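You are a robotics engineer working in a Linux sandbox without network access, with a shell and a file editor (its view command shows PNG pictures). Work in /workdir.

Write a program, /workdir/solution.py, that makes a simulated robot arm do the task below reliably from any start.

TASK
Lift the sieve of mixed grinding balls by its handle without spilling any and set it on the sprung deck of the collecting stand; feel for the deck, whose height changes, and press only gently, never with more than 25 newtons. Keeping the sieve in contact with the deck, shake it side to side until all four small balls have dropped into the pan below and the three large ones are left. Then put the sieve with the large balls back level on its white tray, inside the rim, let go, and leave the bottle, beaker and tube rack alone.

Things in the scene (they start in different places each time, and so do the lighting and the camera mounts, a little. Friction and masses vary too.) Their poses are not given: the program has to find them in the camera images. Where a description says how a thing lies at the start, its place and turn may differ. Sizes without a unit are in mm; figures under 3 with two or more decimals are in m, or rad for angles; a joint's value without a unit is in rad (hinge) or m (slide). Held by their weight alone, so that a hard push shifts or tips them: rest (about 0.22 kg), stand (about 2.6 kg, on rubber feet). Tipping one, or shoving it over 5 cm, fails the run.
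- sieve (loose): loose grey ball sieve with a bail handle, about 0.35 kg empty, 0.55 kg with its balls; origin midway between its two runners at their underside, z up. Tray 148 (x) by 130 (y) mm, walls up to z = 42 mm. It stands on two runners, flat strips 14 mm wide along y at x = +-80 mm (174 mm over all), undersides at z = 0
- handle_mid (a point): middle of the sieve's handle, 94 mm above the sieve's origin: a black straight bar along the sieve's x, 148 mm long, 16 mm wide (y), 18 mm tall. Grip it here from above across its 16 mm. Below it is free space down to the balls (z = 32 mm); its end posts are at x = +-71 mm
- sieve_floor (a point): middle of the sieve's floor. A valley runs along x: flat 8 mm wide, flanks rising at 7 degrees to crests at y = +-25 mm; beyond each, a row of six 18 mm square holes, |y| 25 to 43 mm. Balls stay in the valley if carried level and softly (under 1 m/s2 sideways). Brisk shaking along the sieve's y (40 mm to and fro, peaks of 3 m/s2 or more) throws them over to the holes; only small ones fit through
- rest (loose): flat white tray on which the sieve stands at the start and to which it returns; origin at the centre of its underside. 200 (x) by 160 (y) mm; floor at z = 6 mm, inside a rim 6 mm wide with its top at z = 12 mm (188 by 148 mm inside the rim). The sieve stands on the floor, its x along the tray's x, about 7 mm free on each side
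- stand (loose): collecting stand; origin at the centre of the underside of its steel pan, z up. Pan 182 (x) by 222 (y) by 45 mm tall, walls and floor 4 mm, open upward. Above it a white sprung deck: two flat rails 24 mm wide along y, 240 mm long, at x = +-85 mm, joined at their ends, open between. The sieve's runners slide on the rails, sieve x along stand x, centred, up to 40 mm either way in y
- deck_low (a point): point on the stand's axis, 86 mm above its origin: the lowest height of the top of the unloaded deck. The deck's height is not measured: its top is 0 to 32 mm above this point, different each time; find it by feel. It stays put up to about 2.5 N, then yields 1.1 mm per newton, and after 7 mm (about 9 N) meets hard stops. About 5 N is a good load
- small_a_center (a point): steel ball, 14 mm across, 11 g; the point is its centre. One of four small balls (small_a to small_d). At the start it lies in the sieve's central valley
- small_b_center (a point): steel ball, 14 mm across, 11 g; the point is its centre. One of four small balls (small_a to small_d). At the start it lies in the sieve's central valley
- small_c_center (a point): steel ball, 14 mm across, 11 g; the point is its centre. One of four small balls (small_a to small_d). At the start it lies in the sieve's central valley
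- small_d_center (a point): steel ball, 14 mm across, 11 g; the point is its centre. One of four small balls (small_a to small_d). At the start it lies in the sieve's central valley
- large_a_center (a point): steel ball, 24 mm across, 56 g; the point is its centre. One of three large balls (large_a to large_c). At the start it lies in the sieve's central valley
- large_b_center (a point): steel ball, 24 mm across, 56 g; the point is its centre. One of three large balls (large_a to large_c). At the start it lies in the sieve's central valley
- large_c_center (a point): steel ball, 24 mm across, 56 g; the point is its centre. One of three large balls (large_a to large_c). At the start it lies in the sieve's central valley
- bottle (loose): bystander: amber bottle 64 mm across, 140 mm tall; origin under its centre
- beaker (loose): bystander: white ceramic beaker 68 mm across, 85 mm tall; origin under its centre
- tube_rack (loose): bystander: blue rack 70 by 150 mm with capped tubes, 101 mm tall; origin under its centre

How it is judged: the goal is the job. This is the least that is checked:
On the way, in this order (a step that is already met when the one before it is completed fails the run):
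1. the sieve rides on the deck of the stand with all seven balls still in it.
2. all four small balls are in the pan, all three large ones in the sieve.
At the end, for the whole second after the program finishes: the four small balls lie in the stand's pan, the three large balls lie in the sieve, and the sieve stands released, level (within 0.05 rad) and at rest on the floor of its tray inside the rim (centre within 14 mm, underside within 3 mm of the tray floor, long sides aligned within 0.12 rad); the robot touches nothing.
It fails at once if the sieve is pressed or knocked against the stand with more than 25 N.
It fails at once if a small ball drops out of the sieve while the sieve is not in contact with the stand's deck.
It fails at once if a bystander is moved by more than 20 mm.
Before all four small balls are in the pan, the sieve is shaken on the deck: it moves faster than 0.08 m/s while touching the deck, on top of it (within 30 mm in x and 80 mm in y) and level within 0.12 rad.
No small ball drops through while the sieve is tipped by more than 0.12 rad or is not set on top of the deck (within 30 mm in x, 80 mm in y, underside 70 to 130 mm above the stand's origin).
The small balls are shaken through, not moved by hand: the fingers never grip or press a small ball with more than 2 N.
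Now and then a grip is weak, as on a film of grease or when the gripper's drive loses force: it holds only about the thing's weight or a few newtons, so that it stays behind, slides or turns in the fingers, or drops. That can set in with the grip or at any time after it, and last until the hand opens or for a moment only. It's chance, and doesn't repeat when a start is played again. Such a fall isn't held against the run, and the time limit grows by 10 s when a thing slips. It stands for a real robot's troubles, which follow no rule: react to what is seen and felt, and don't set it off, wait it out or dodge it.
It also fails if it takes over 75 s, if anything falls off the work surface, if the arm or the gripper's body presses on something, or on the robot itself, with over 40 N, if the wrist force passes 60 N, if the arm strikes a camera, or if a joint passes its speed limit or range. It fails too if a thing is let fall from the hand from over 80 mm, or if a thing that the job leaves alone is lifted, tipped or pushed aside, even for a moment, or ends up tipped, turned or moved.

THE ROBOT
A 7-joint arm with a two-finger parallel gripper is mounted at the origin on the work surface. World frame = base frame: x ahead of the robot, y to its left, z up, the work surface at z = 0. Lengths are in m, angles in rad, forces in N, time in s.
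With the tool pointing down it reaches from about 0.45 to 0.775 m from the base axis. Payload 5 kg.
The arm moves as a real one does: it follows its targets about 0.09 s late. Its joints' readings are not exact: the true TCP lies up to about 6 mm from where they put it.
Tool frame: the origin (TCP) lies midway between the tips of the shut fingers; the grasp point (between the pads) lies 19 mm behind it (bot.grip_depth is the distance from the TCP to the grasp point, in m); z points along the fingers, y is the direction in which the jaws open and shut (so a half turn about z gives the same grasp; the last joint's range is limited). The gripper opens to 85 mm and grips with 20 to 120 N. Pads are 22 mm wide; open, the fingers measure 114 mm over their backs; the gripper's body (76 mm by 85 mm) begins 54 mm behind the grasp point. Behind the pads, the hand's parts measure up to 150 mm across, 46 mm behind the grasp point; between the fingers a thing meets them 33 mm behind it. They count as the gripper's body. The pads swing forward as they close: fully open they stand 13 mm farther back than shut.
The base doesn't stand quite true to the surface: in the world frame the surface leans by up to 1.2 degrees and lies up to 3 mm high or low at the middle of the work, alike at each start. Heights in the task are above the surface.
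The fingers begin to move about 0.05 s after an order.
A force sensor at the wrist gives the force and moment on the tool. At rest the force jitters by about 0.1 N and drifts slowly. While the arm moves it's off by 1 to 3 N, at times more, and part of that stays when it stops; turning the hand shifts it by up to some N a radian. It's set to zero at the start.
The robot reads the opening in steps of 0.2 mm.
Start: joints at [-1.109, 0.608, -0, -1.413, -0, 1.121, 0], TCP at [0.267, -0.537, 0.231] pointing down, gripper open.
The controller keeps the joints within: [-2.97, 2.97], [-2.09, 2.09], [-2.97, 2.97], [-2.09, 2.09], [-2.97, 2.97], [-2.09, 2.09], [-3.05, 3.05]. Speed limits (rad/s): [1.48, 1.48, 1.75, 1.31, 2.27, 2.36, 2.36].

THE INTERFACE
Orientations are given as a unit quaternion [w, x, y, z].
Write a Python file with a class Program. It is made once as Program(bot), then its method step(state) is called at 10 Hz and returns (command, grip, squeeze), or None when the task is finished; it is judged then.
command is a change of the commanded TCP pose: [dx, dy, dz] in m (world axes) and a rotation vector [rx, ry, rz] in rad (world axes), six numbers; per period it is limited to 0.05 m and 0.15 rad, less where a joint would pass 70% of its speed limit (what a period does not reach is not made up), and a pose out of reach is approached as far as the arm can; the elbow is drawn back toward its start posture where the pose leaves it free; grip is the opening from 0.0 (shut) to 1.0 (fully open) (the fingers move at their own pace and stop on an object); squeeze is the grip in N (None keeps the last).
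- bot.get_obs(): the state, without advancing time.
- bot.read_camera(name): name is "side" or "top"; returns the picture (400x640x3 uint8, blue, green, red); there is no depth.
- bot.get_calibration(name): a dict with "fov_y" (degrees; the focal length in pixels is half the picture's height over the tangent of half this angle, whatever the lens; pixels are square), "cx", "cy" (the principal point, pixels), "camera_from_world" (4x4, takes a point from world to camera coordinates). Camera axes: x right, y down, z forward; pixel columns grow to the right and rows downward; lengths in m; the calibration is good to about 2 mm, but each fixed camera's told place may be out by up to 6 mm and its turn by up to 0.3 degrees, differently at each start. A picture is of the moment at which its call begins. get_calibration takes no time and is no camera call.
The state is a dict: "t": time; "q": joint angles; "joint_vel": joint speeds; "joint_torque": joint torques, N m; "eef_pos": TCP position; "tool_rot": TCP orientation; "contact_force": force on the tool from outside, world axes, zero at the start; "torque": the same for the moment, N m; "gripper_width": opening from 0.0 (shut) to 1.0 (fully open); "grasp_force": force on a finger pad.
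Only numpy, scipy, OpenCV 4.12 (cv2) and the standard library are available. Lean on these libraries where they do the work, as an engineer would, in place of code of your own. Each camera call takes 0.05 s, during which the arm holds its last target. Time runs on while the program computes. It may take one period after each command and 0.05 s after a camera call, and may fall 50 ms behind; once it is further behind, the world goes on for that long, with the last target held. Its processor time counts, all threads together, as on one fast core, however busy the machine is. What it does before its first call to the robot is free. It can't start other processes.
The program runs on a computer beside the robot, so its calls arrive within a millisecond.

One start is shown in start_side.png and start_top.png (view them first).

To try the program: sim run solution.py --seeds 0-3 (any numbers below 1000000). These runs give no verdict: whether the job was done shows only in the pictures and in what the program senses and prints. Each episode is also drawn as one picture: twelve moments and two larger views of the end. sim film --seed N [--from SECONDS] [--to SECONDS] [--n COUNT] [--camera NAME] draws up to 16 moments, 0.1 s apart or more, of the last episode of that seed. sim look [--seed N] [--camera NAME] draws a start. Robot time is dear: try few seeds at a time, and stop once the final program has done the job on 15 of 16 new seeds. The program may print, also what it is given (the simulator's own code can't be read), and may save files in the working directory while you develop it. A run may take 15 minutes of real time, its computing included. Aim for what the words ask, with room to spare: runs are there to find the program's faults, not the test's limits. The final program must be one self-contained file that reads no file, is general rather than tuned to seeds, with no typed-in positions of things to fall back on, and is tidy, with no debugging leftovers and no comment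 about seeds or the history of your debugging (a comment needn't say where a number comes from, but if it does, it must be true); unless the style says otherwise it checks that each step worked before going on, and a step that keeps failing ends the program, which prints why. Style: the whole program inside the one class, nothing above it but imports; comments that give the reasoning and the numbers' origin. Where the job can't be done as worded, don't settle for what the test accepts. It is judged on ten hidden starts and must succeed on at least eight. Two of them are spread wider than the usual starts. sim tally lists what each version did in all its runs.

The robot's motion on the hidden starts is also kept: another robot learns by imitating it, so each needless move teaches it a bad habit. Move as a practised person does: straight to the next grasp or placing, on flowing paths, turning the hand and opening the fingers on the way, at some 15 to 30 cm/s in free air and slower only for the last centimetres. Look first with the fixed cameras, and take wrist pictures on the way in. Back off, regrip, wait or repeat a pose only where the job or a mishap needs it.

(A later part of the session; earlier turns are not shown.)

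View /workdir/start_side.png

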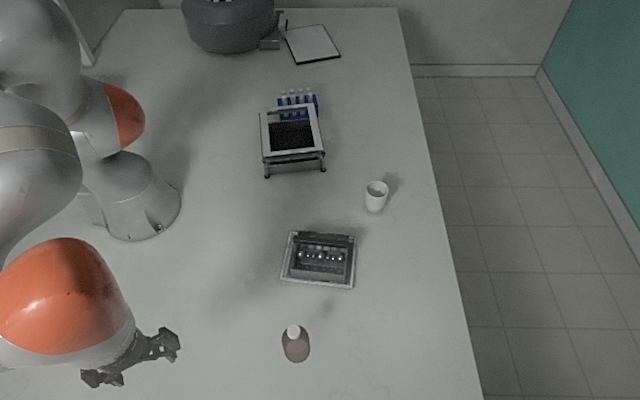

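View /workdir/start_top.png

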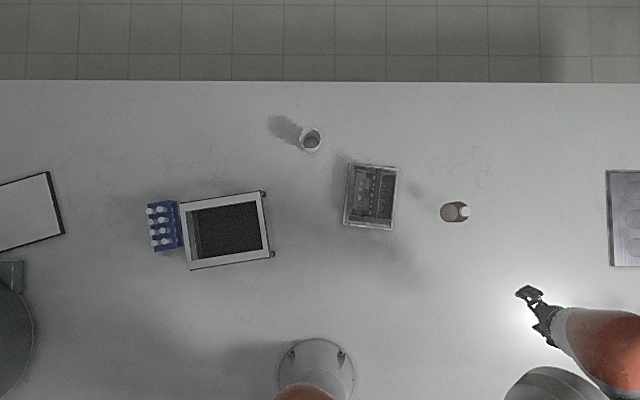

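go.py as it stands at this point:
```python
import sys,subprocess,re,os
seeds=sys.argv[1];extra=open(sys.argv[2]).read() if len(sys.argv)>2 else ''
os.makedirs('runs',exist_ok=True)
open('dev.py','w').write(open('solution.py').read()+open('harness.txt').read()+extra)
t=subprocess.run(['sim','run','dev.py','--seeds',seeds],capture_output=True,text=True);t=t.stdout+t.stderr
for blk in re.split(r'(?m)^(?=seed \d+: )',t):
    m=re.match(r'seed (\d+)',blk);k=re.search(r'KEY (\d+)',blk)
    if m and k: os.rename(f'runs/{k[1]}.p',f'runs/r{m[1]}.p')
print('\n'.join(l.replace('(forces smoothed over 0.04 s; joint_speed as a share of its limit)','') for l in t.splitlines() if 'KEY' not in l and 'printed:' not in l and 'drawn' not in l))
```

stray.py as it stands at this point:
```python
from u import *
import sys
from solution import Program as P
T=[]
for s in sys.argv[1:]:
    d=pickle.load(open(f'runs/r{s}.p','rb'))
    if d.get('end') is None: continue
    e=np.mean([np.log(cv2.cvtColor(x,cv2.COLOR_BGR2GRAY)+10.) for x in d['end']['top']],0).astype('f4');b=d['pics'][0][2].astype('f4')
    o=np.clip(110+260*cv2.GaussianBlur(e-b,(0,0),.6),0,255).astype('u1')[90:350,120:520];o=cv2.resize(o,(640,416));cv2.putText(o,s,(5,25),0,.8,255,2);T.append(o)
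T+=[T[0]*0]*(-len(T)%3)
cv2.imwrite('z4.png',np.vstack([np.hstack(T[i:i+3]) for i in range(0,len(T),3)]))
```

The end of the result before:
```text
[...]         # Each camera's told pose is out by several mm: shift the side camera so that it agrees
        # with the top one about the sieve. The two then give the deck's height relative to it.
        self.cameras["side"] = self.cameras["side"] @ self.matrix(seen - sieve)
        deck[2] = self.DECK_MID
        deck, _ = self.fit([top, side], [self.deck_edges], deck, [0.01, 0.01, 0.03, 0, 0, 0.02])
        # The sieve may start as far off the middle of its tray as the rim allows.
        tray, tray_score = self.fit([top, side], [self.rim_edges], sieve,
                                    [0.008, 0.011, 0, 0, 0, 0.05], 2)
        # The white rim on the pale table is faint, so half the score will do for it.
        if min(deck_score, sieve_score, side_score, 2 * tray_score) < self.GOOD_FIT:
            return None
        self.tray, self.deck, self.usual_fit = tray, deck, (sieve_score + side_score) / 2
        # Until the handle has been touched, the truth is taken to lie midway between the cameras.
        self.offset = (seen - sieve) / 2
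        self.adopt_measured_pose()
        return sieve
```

```bash
cd /workdir && python3 go.py 100-103 && python3 summ.py 100 101 102 103 && python3 stray.py 100 101 102 103
```

```text
seed 100: ran (24.37 s, 0.22 s of it while the program computed)
  peaks : {'wrist_N': 8.54, 'joint_speed': 0.38}
    done 19.7
seed 101: ran (23.23 s, 0.38 s of it while the program computed)
  peaks : {'wrist_N': 8.09, 'joint_speed': 0.36}
    done 18.5
seed 102: ran (24.71 s, 0.26 s of it while the program computed)
  peaks : {'wrist_N': 13.25, 'joint_speed': 0.47}
    done 20.1
seed 103: ran (25.0 s, 0.15 s of it while the program computed)
  peaks : {'wrist_N': 7.75, 'joint_speed': 0.44}
    done 20.2
4 run
== seed 100 T 19.7 off [-0.2  5.6] start fits [65.5  4.   7.9  7.2 20.5  9.8  5.7  6.8  3.1  2.7 31.6 39.8 18.4 19.7 60.4 19.3]
   seat-deck -3.8 load 4.7..7.4 mean 5.9 tray touch 0.5 glints [[56, 51, 51, 47, 46, 43, 38, 20], [10], [11]]
   end: sieve in tray [ 1.   1.1 -2.3] 0.36 tray moved [-0.3 -1.9] stand moved [-1.4 -1.5]
== seed 101 T 18.5 off [-0.7 -4.7] start fits [76.  10.5 10.1 12.5 29.5 15.8  7.   6.3  5.8  3.1 37.8 47.2 33.2 20.4 70.7 29.6]
   seat-deck -2.4 load 4.0..6.4 mean 5.0 tray touch 0.8 glints [[59, 52, 52, 50, 46, 45, 35, 8], [10], [10]]
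   end: sieve in tray [  1.2  -0.1 -24.3] 0.36 tray moved [-0.7 -0.1] stand moved [-0.2 -0.7]
== seed 102 T 20.1 off [-1.9 -7.9] start fits [65.4 10.8  6.1  6.3 36.  15.2  4.5  5.1  8.   8.9 42.2 33.2 22.4 16.2 60.9 27. ]
   seat-deck -5.6 load 4.0..5.5 mean 4.8 tray touch 0.5 glints [[45, 45, 42, 40, 37, 34, 32, 5], [7], [6]]
   end: sieve in tray [ 1.6 -0.5  3.4] 0.42 tray moved [-0.3 -0.1] stand moved [ 0.2 -0.9]
== seed 103 T 20.2 off [ -1.6 -13.2] start fits [75.2 19.4 14.5  4.2 36.7 19.4  4.1  3.1  6.9  6.3 36.9 38.9 30.3 21.7 66.9 31.4]
   seat-deck -5.9 load 3.6..5.7 mean 4.9 tray touch 0.5 glints [[86, 72, 62, 54, 52, 43, 41, 7], [12], [10]]
   end: sieve in tray [-0.8 -0.7 10.6] 0.40 tray moved [0.1 1.3] stand moved [ 1.  -0.2]
```

View /workdir/z1.png

View /workdir/z4.png

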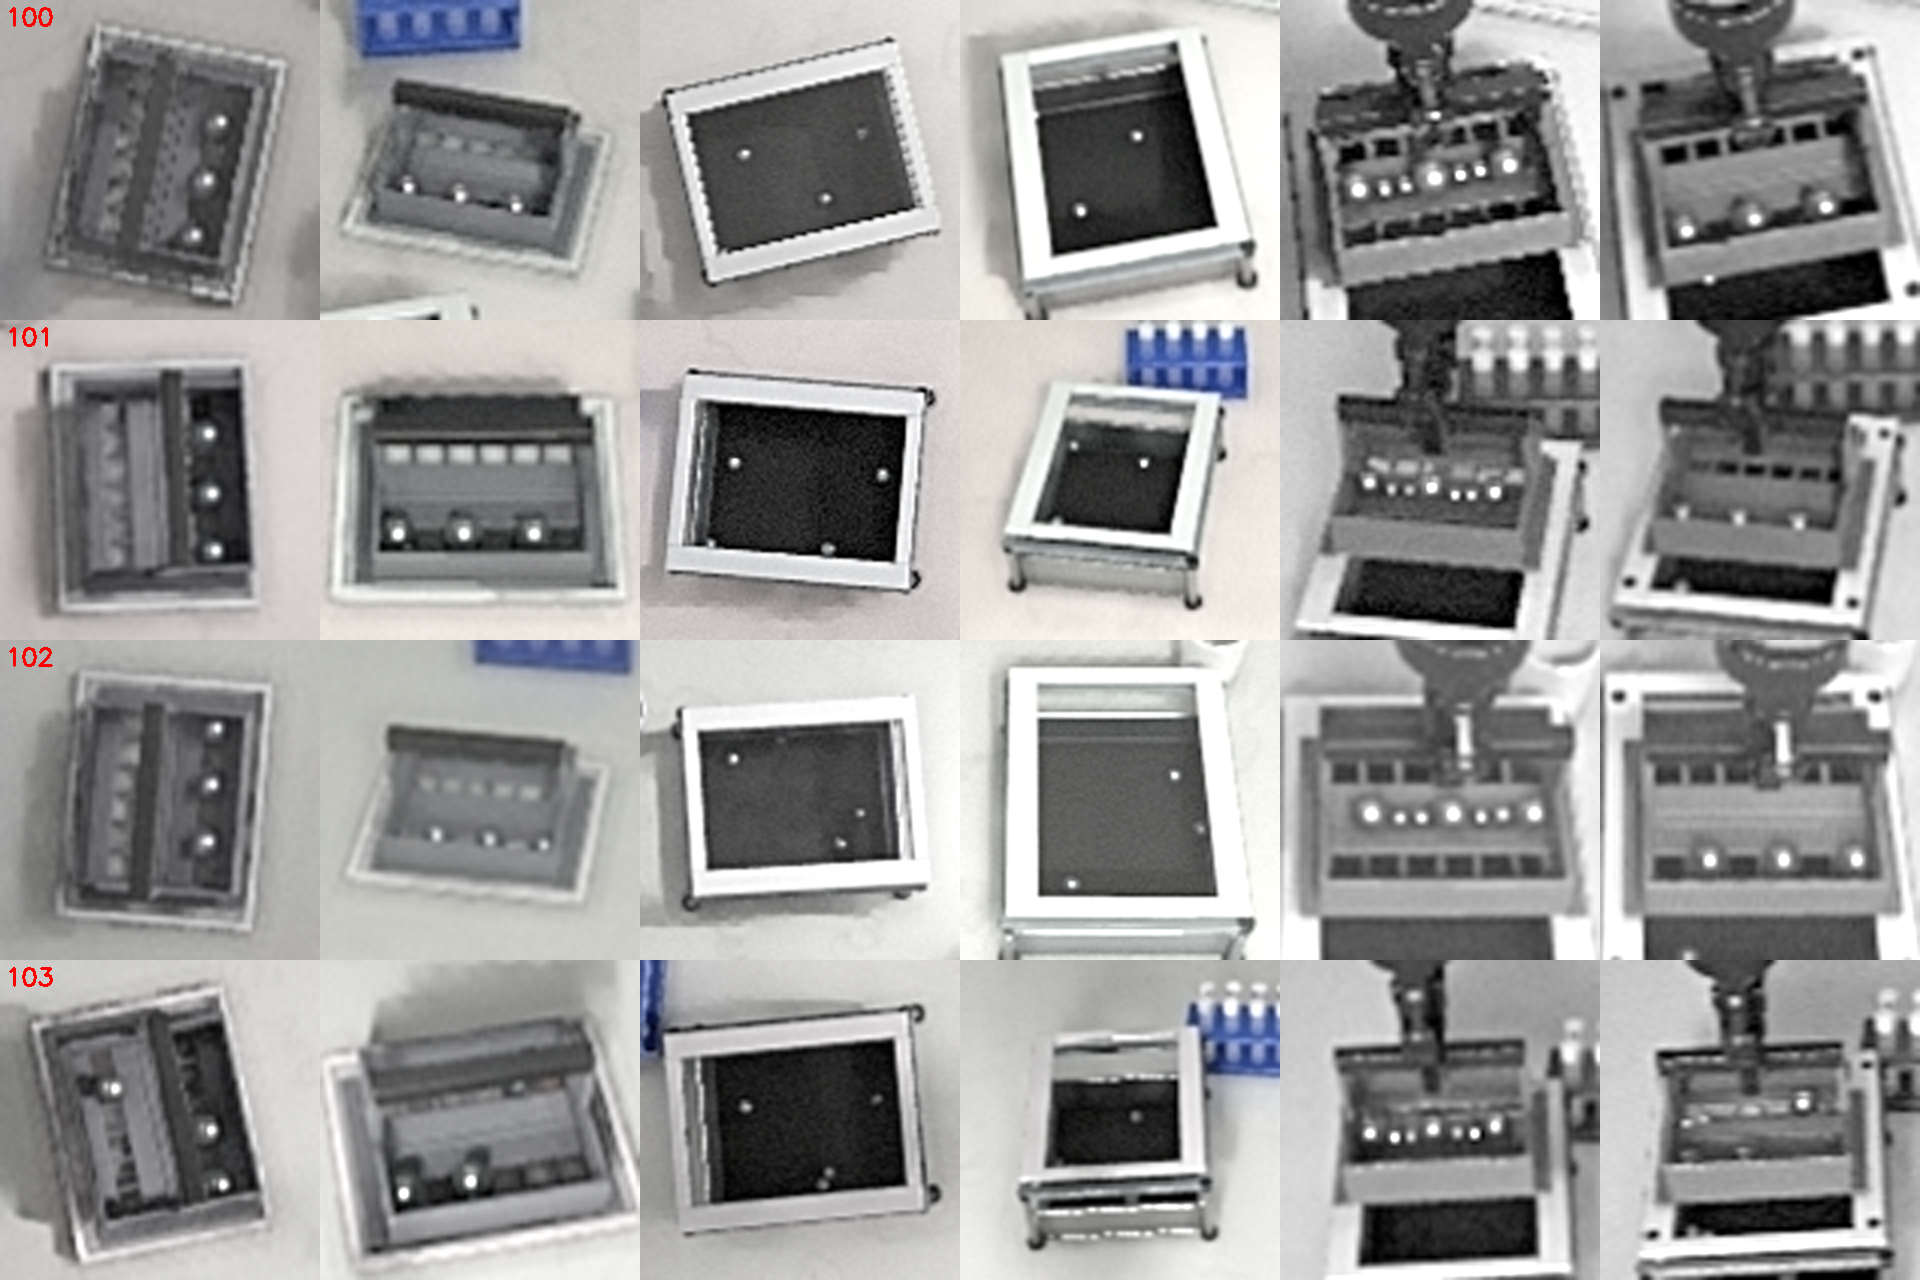

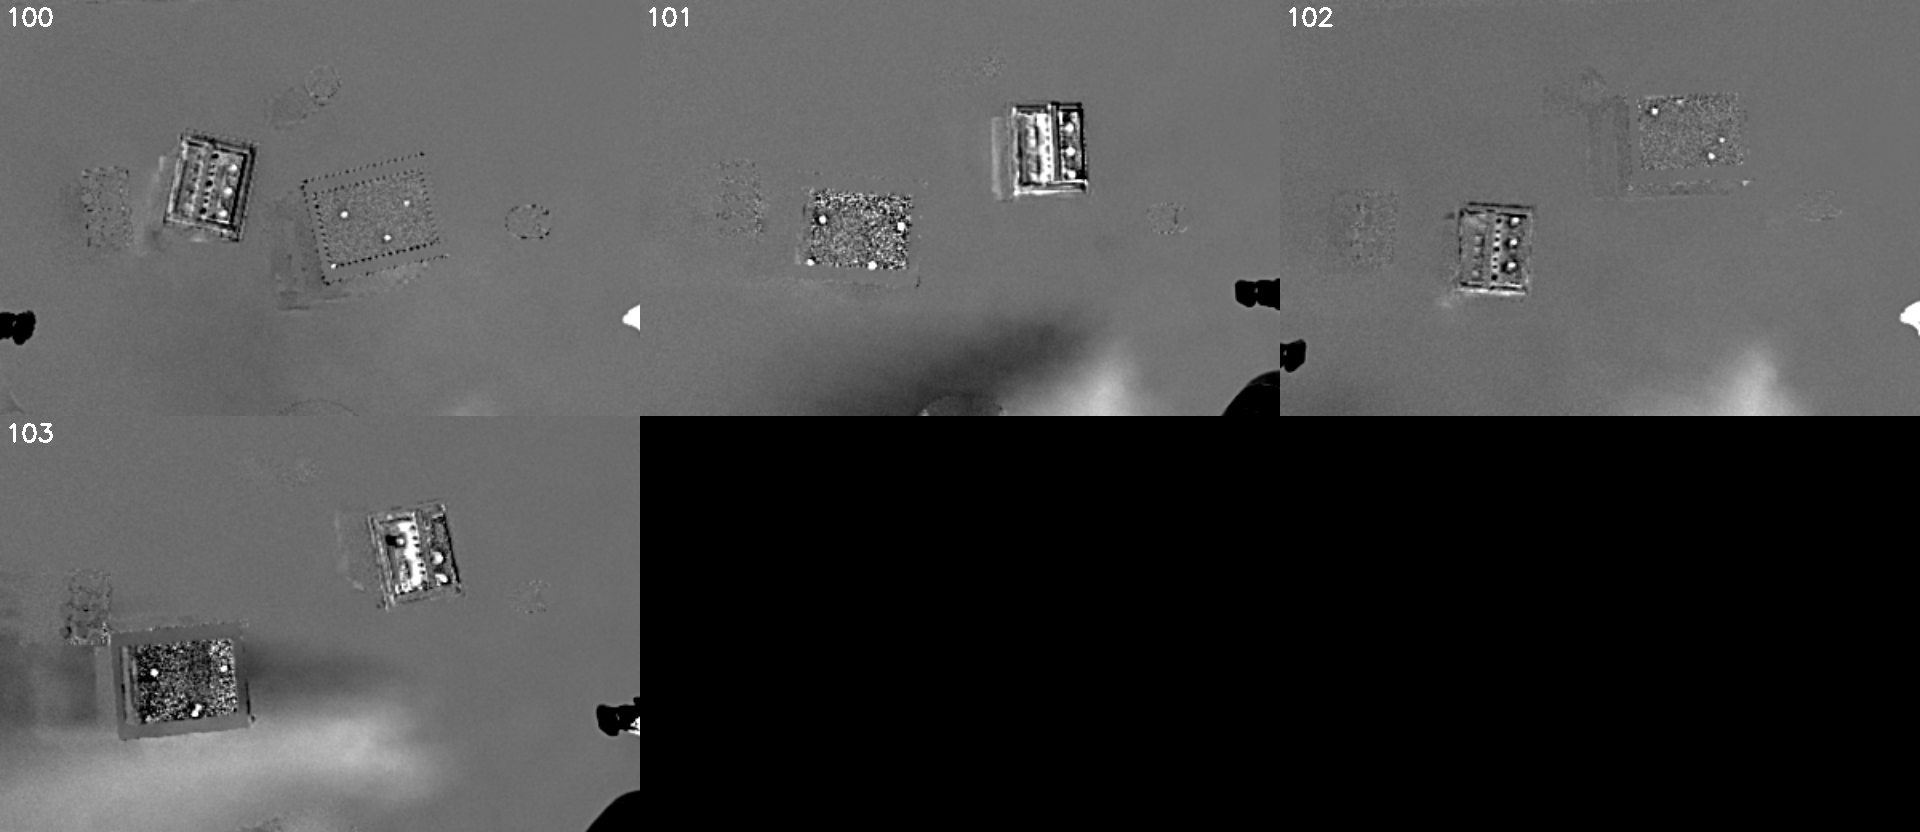

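```bash
cd /workdir && python3 go.py 104-109 && python3 summ.py 104 105 106 107 108 109 && python3 stray.py 104 105 106 107 108 109
```

View /workdir/z1.png

View /workdir/z4.png

```text
seed 104: ran (23.76 s, 0.21 s of it while the program computed)
  peaks : {'wrist_N': 9.59, 'joint_speed': 0.42}
    done 19.0
seed 105: ran (23.77 s, 0.22 s of it while the program computed)
  peaks : {'wrist_N': 12.0, 'joint_speed': 0.33}
    done 19.1
seed 106: ran (21.98 s, 0.23 s of it while the program computed)
  peaks : {'wrist_N': 8.82, 'joint_speed': 0.3}
    done 17.2
seed 107: ran (24.77 s, 0.22 s of it while the program computed)
  peaks : {'wrist_N': 16.62, 'joint_speed': 0.41}
    done 20.2
seed 108: ran (23.77 s, 0.22 s of it while the program computed)
  peaks : {'wrist_N': 11.62, 'joint_speed': 0.36}
    done 19.2
seed 109: ran (23.28 s, 0.33 s of it while the program computed)
  peaks : {'wrist_N': 7.26, 'joint_speed': 0.3}
    done 18.6
6 run
== seed 104 T 19.0 off [-1.4 -3.4] start fits [69.5  9.5 12.6 12.  43.3 19.3  9.7  8.7 14.1 20.7 54.  45.5 23.6 18.6 64.1 27.1]
   seat-deck -4.0 load 4.7..6.3 mean 5.3 tray touch 0.3 glints [[56, 46, 43, 42, 40, 35, 32, 4], [4], [5]]
   end: sieve in tray [-0.3 -0.6 -5. ] 0.58 tray moved [0.4 0.7] stand moved [-0.2 -0.8]
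== seed 105 T 19.1 off [ -4.8 -11.7] start fits [71.9 23.8 10.9 13.  26.6 15.3 12.6 10.8 22.2 21.4 46.7 47.2 32.9 32.2 65.1 21.6]
   seat-deck -1.6 load 3.5..5.9 mean 4.8 tray touch 0.3 glints [[50, 48, 46, 46, 44, 43, 39, 7], [7], [6]]
   end: sieve in tray [ 0.5 -0.  16.2] 0.43 tray moved [-0.6  1.3] stand moved [-1.6 -0.7]
== seed 106 T 17.2 off [1.8 2.3] start fits [71.7 11.5 20.1  4.8 39.4 22.1  7.7 10.3  1.   1.  46.2 46.4 31.7 19.9 65.2 37.4]
   seat-deck 4.1 load 3.9..5.8 mean 5.0 tray touch 0.3 glints [[60, 57, 55, 53, 48, 45, 37, 12], [10], [12]]
   end: sieve in tray [ 1.5 -0.4  8.6] 0.43 tray moved [ 0.6 -0.4] stand moved [ 0.8 -0.6]
== seed 107 T 20.2 off [-2.7  5. ] start fits [71.2 20.9 13.   8.9 37.7 15.6  6.5  4.7  5.5  4.2 43.7 49.3 20.5 29.5 65.1 26.3]
   seat-deck -3.0 load 4.2..5.9 mean 5.1 tray touch 0.4 glints [[59, 53, 52, 51, 49, 46, 45, 12], [12], [11]]
   end: sieve in tray [-0.1  1.4 -0.6] 0.46 tray moved [ 0.3 -1. ] stand moved [-1.3 -0.6]
== seed 108 T 19.2 off [ 1.3 -1.7] start fits [75.9 25.7  9.7 10.7 31.  15.1  8.5  9.1  5.1  4.  47.9 51.  23.1 20.8 72.5 25.7]
   seat-deck -1.1 load 4.1..6.5 mean 5.3 tray touch 0.5 glints [[61, 58, 55, 54, 52, 51, 46, 9], [7], [7]]
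   end: sieve in tray [-1.5 -1.8  3.6] 0.43 tray moved [0.7 1.3] stand moved [-0.1 -0.1]
== seed 109 T 18.6 off [0.1 6.4] start fits [75.3 18.2 13.7  7.9 20.5 16.8  1.   1.2 11.6 10.5 36.9 46.7 23.9 21.5 71.3 27.8]
   seat-deck -2.3 load 4.9..6.4 mean 5.6 tray touch 0.8 glints [[46, 44, 43, 42, 41, 33, 32, 4], [6], [7]]
   end: sieve in tray [ 0.1 -0.7  2.6] 0.37 tray moved [0.4 0.4] stand moved [-0.6 -1. ]
```

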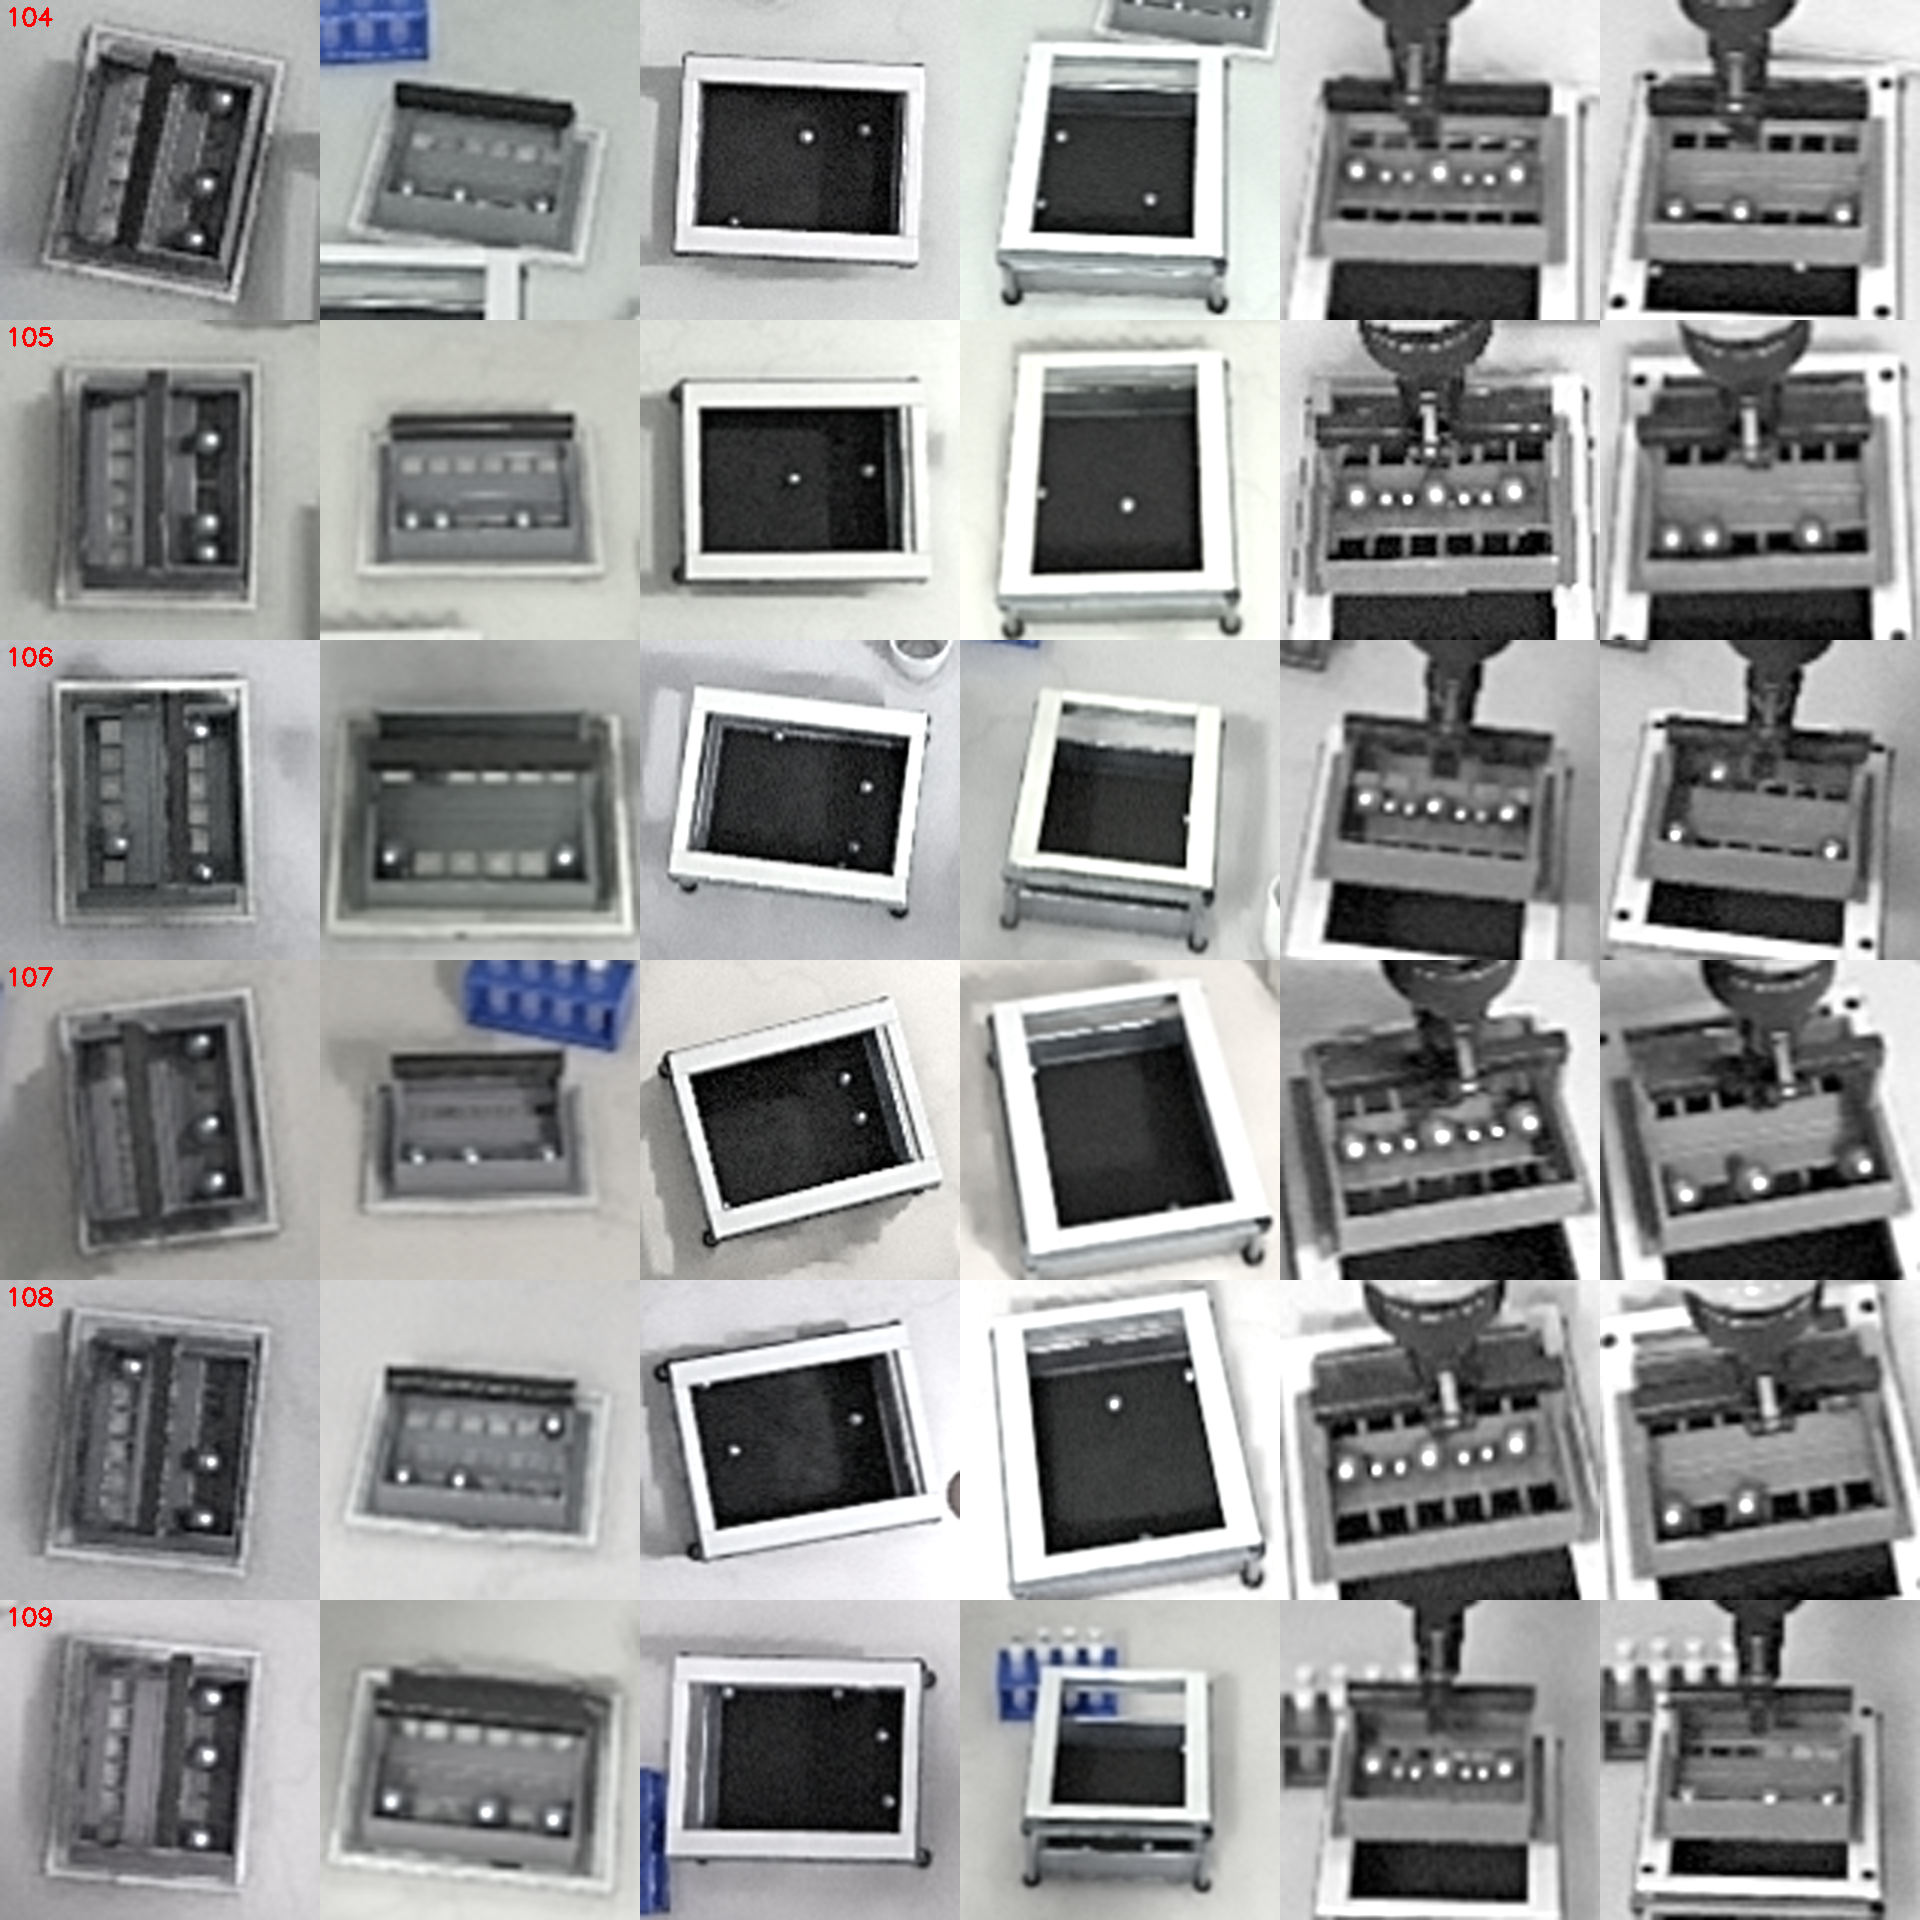

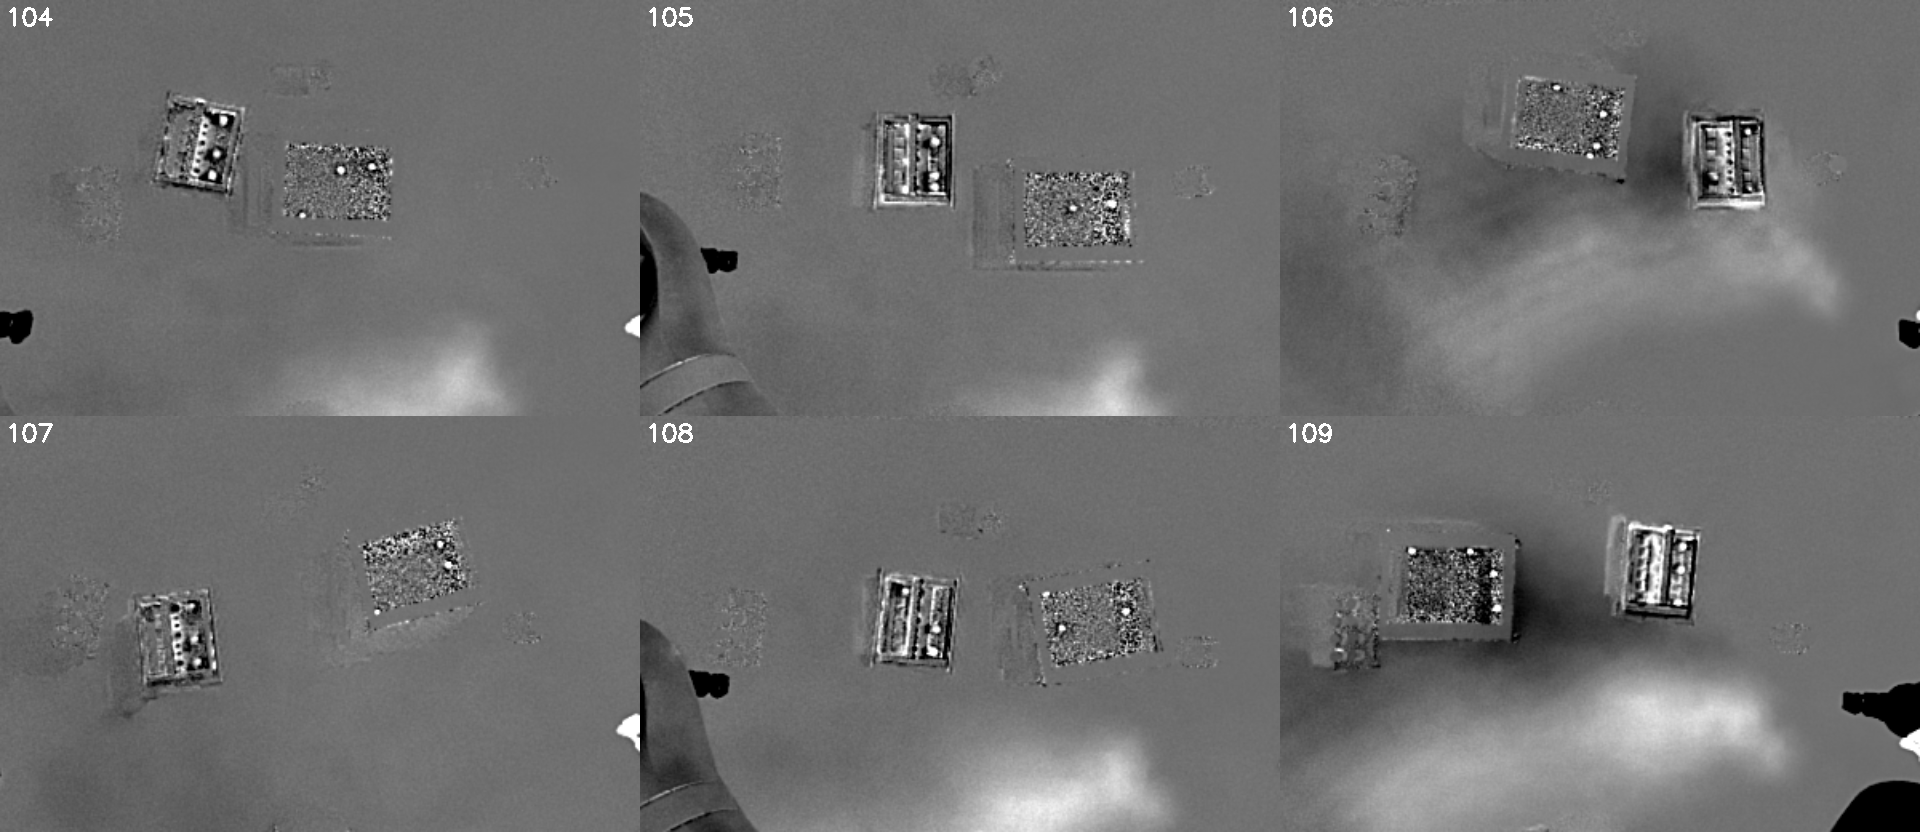

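```bash
cd /workdir && python3 go.py 110-115 && python3 summ.py 110 111 112 113 114 115 && python3 stray.py 110 111 112 113 114 115; python3 - <<'E'
import pickle,cv2,numpy as np
for s in (109,103):
    d=pickle.load(open(f'runs/r{s}.p','rb'))
    a=d['pics'][0][2].astype('f4');b=np.log(cv2.cvtColor(d['end']['top'][0],cv2.COLOR_BGR2GRAY).astype('f4')+10)
    im=d['end']['top'][0].astype(int);m=(im[...,0]-im[...,2]>35);ys,xs=np.nonzero(m)
    sl=np.s_[int(np.percentile(ys,1))-4:int(np.percentile(ys,99))+4,int(np.percentile(xs,1))-4:int(np.percentile(xs,99))+4]
    hp=lambda x:x-cv2.GaussianBlur(x,(0,0),3)
    print(s,'rack shift px',cv2.phaseCorrelate(hp(a)[sl].copy(),hp(b)[sl].copy()),a[sl].shape)
E
```

View /workdir/z1.png

View /workdir/z4.png

```text
seed 110: ran (23.13 s, 0.28 s of it while the program computed)
  peaks : {'wrist_N': 11.24, 'joint_speed': 0.3}
    done 18.4
seed 111: ran (23.52 s, 0.27 s of it while the program computed)
  peaks : {'wrist_N': 10.22, 'joint_speed': 0.36}
    done 18.8
seed 112: ran (24.77 s, 0.23 s of it while the program computed)
  peaks : {'wrist_N': 16.2, 'joint_speed': 0.39}
    done 20.2
seed 113: ran (24.18 s, 0.23 s of it while the program computed)
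  peaks : {'wrist_N': 7.37, 'joint_speed': 0.33}
    done 19.6
seed 114: ran (22.67 s, 0.23 s of it while the program computed)
  peaks : {'wrist_N': 7.53, 'joint_speed': 0.35}
    done 18.1
seed 115: ran (23.37 s, 0.23 s of it while the program computed)
  peaks : {'wrist_N': 14.89, 'joint_speed': 0.4}
    done 18.7
6 run
== seed 110 T 18.4 off [ 7.5 -3.2] start fits [73.9 14.1 12.9 15.8 33.9 16.5 10.7  9.8  6.7  5.  32.4 42.2 28.1 17.6 71.1 31.3]
   seat-deck -2.7 load 4.5..6.7 mean 5.3 tray touch 0.4 glints [[52, 49, 41, 40, 32, 27, 24, 7], [7], [8]]
   end: sieve in tray [-0.5 -0.8  7.6] 0.39 tray moved [ 0.  -0.2] stand moved [-0.3 -0.5]
== seed 111 T 18.8 off [3.1 1.8] start fits [71.1 19.3 16.3  7.3 33.2 14.7 11.  12.3  4.8  5.1 49.7 56.6 27.9 23.4 67.9 31.7]
   seat-deck -4.0 load 4.5..6.2 mean 5.4 tray touch 0.4 glints [[48, 46, 42, 42, 40, 38, 38, 12], [13], [12]]
   end: sieve in tray [ 1.3 -0.6  0. ] 0.43 tray moved [-0.1 -0.4] stand moved [ 0.8 -0.4]
== seed 112 T 20.2 off [ -0.3 -12.1] start fits [68.3 18.6 18.2 10.  42.6 18.5  5.1  4.1  8.6  8.4 47.6 49.3 29.  21.7 62.1 30.3]
   seat-deck -8.1 load 2.5..6.0 mean 5.0 tray touch 0.4 glints [[53, 50, 49, 48, 47, 45, 42, 23], [9], [8]]
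   end: sieve in tray [-0.3 -2.7  9.9] 0.42 tray moved [0.8 0.9] stand moved [-0.6 -0.9]
== seed 113 T 19.6 off [-3.4 -8.1] start fits [68.4 16.7 15.2  3.5 26.2 12.2  8.8 14.6  7.7  8.6 35.8 55.6 21.6 24.  61.5 26.6]
   seat-deck -2.1 load 4.4..6.4 mean 5.3 tray touch 2.9 glints [[48, 47, 45, 44, 43, 43, 41, 19], [15], [13]]
   end: sieve in tray [-2.4 -1.3  0.5] 0.31 tray moved [1.1 0.1] stand moved [-0.5 -0.7]
== seed 114 T 18.1 off [1.8 7.1] start fits [70.6 11.2 15.4  7.1 33.1 18.1 12.1 11.9 11.1 11.  48.4 47.1 24.1 17.2 65.9 24.5]
   seat-deck -2.3 load 4.6..6.4 mean 5.4 tray touch 0.9 glints [[50, 44, 41, 41, 41, 38, 37, 0], [13], [11]]
   end: sieve in tray [-0.5 -1.  16.3] 0.44 tray moved [-0.6  0.9] stand moved [-0.1 -0.1]
== seed 115 T 18.7 off [ 0.9 -4. ] start fits [66.9 14.2 13.2  7.2 36.1 18.1  6.4  6.8  4.3  3.3 38.4 36.1 27.3 16.1 62.1 27.5]
   seat-deck 0.7 load 4.7..6.4 mean 5.6 tray touch 0.2 glints [[42, 42, 39, 34, 24, 22, 21, 7], [4], [4]]
   end: sieve in tray [-0.2 -0.5  4.4] 0.39 tray moved [-0.1  0.1] stand moved [-0.5 -0.6]
109 rack shift px ((-0.01772897278785024, -0.046415932356541845), 1.0041758716106415) (53, 31)
103 rack shift px ((-0.16116045872862728, 0.15938818354286965), 1.0416571235656737) (50, 32)
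```

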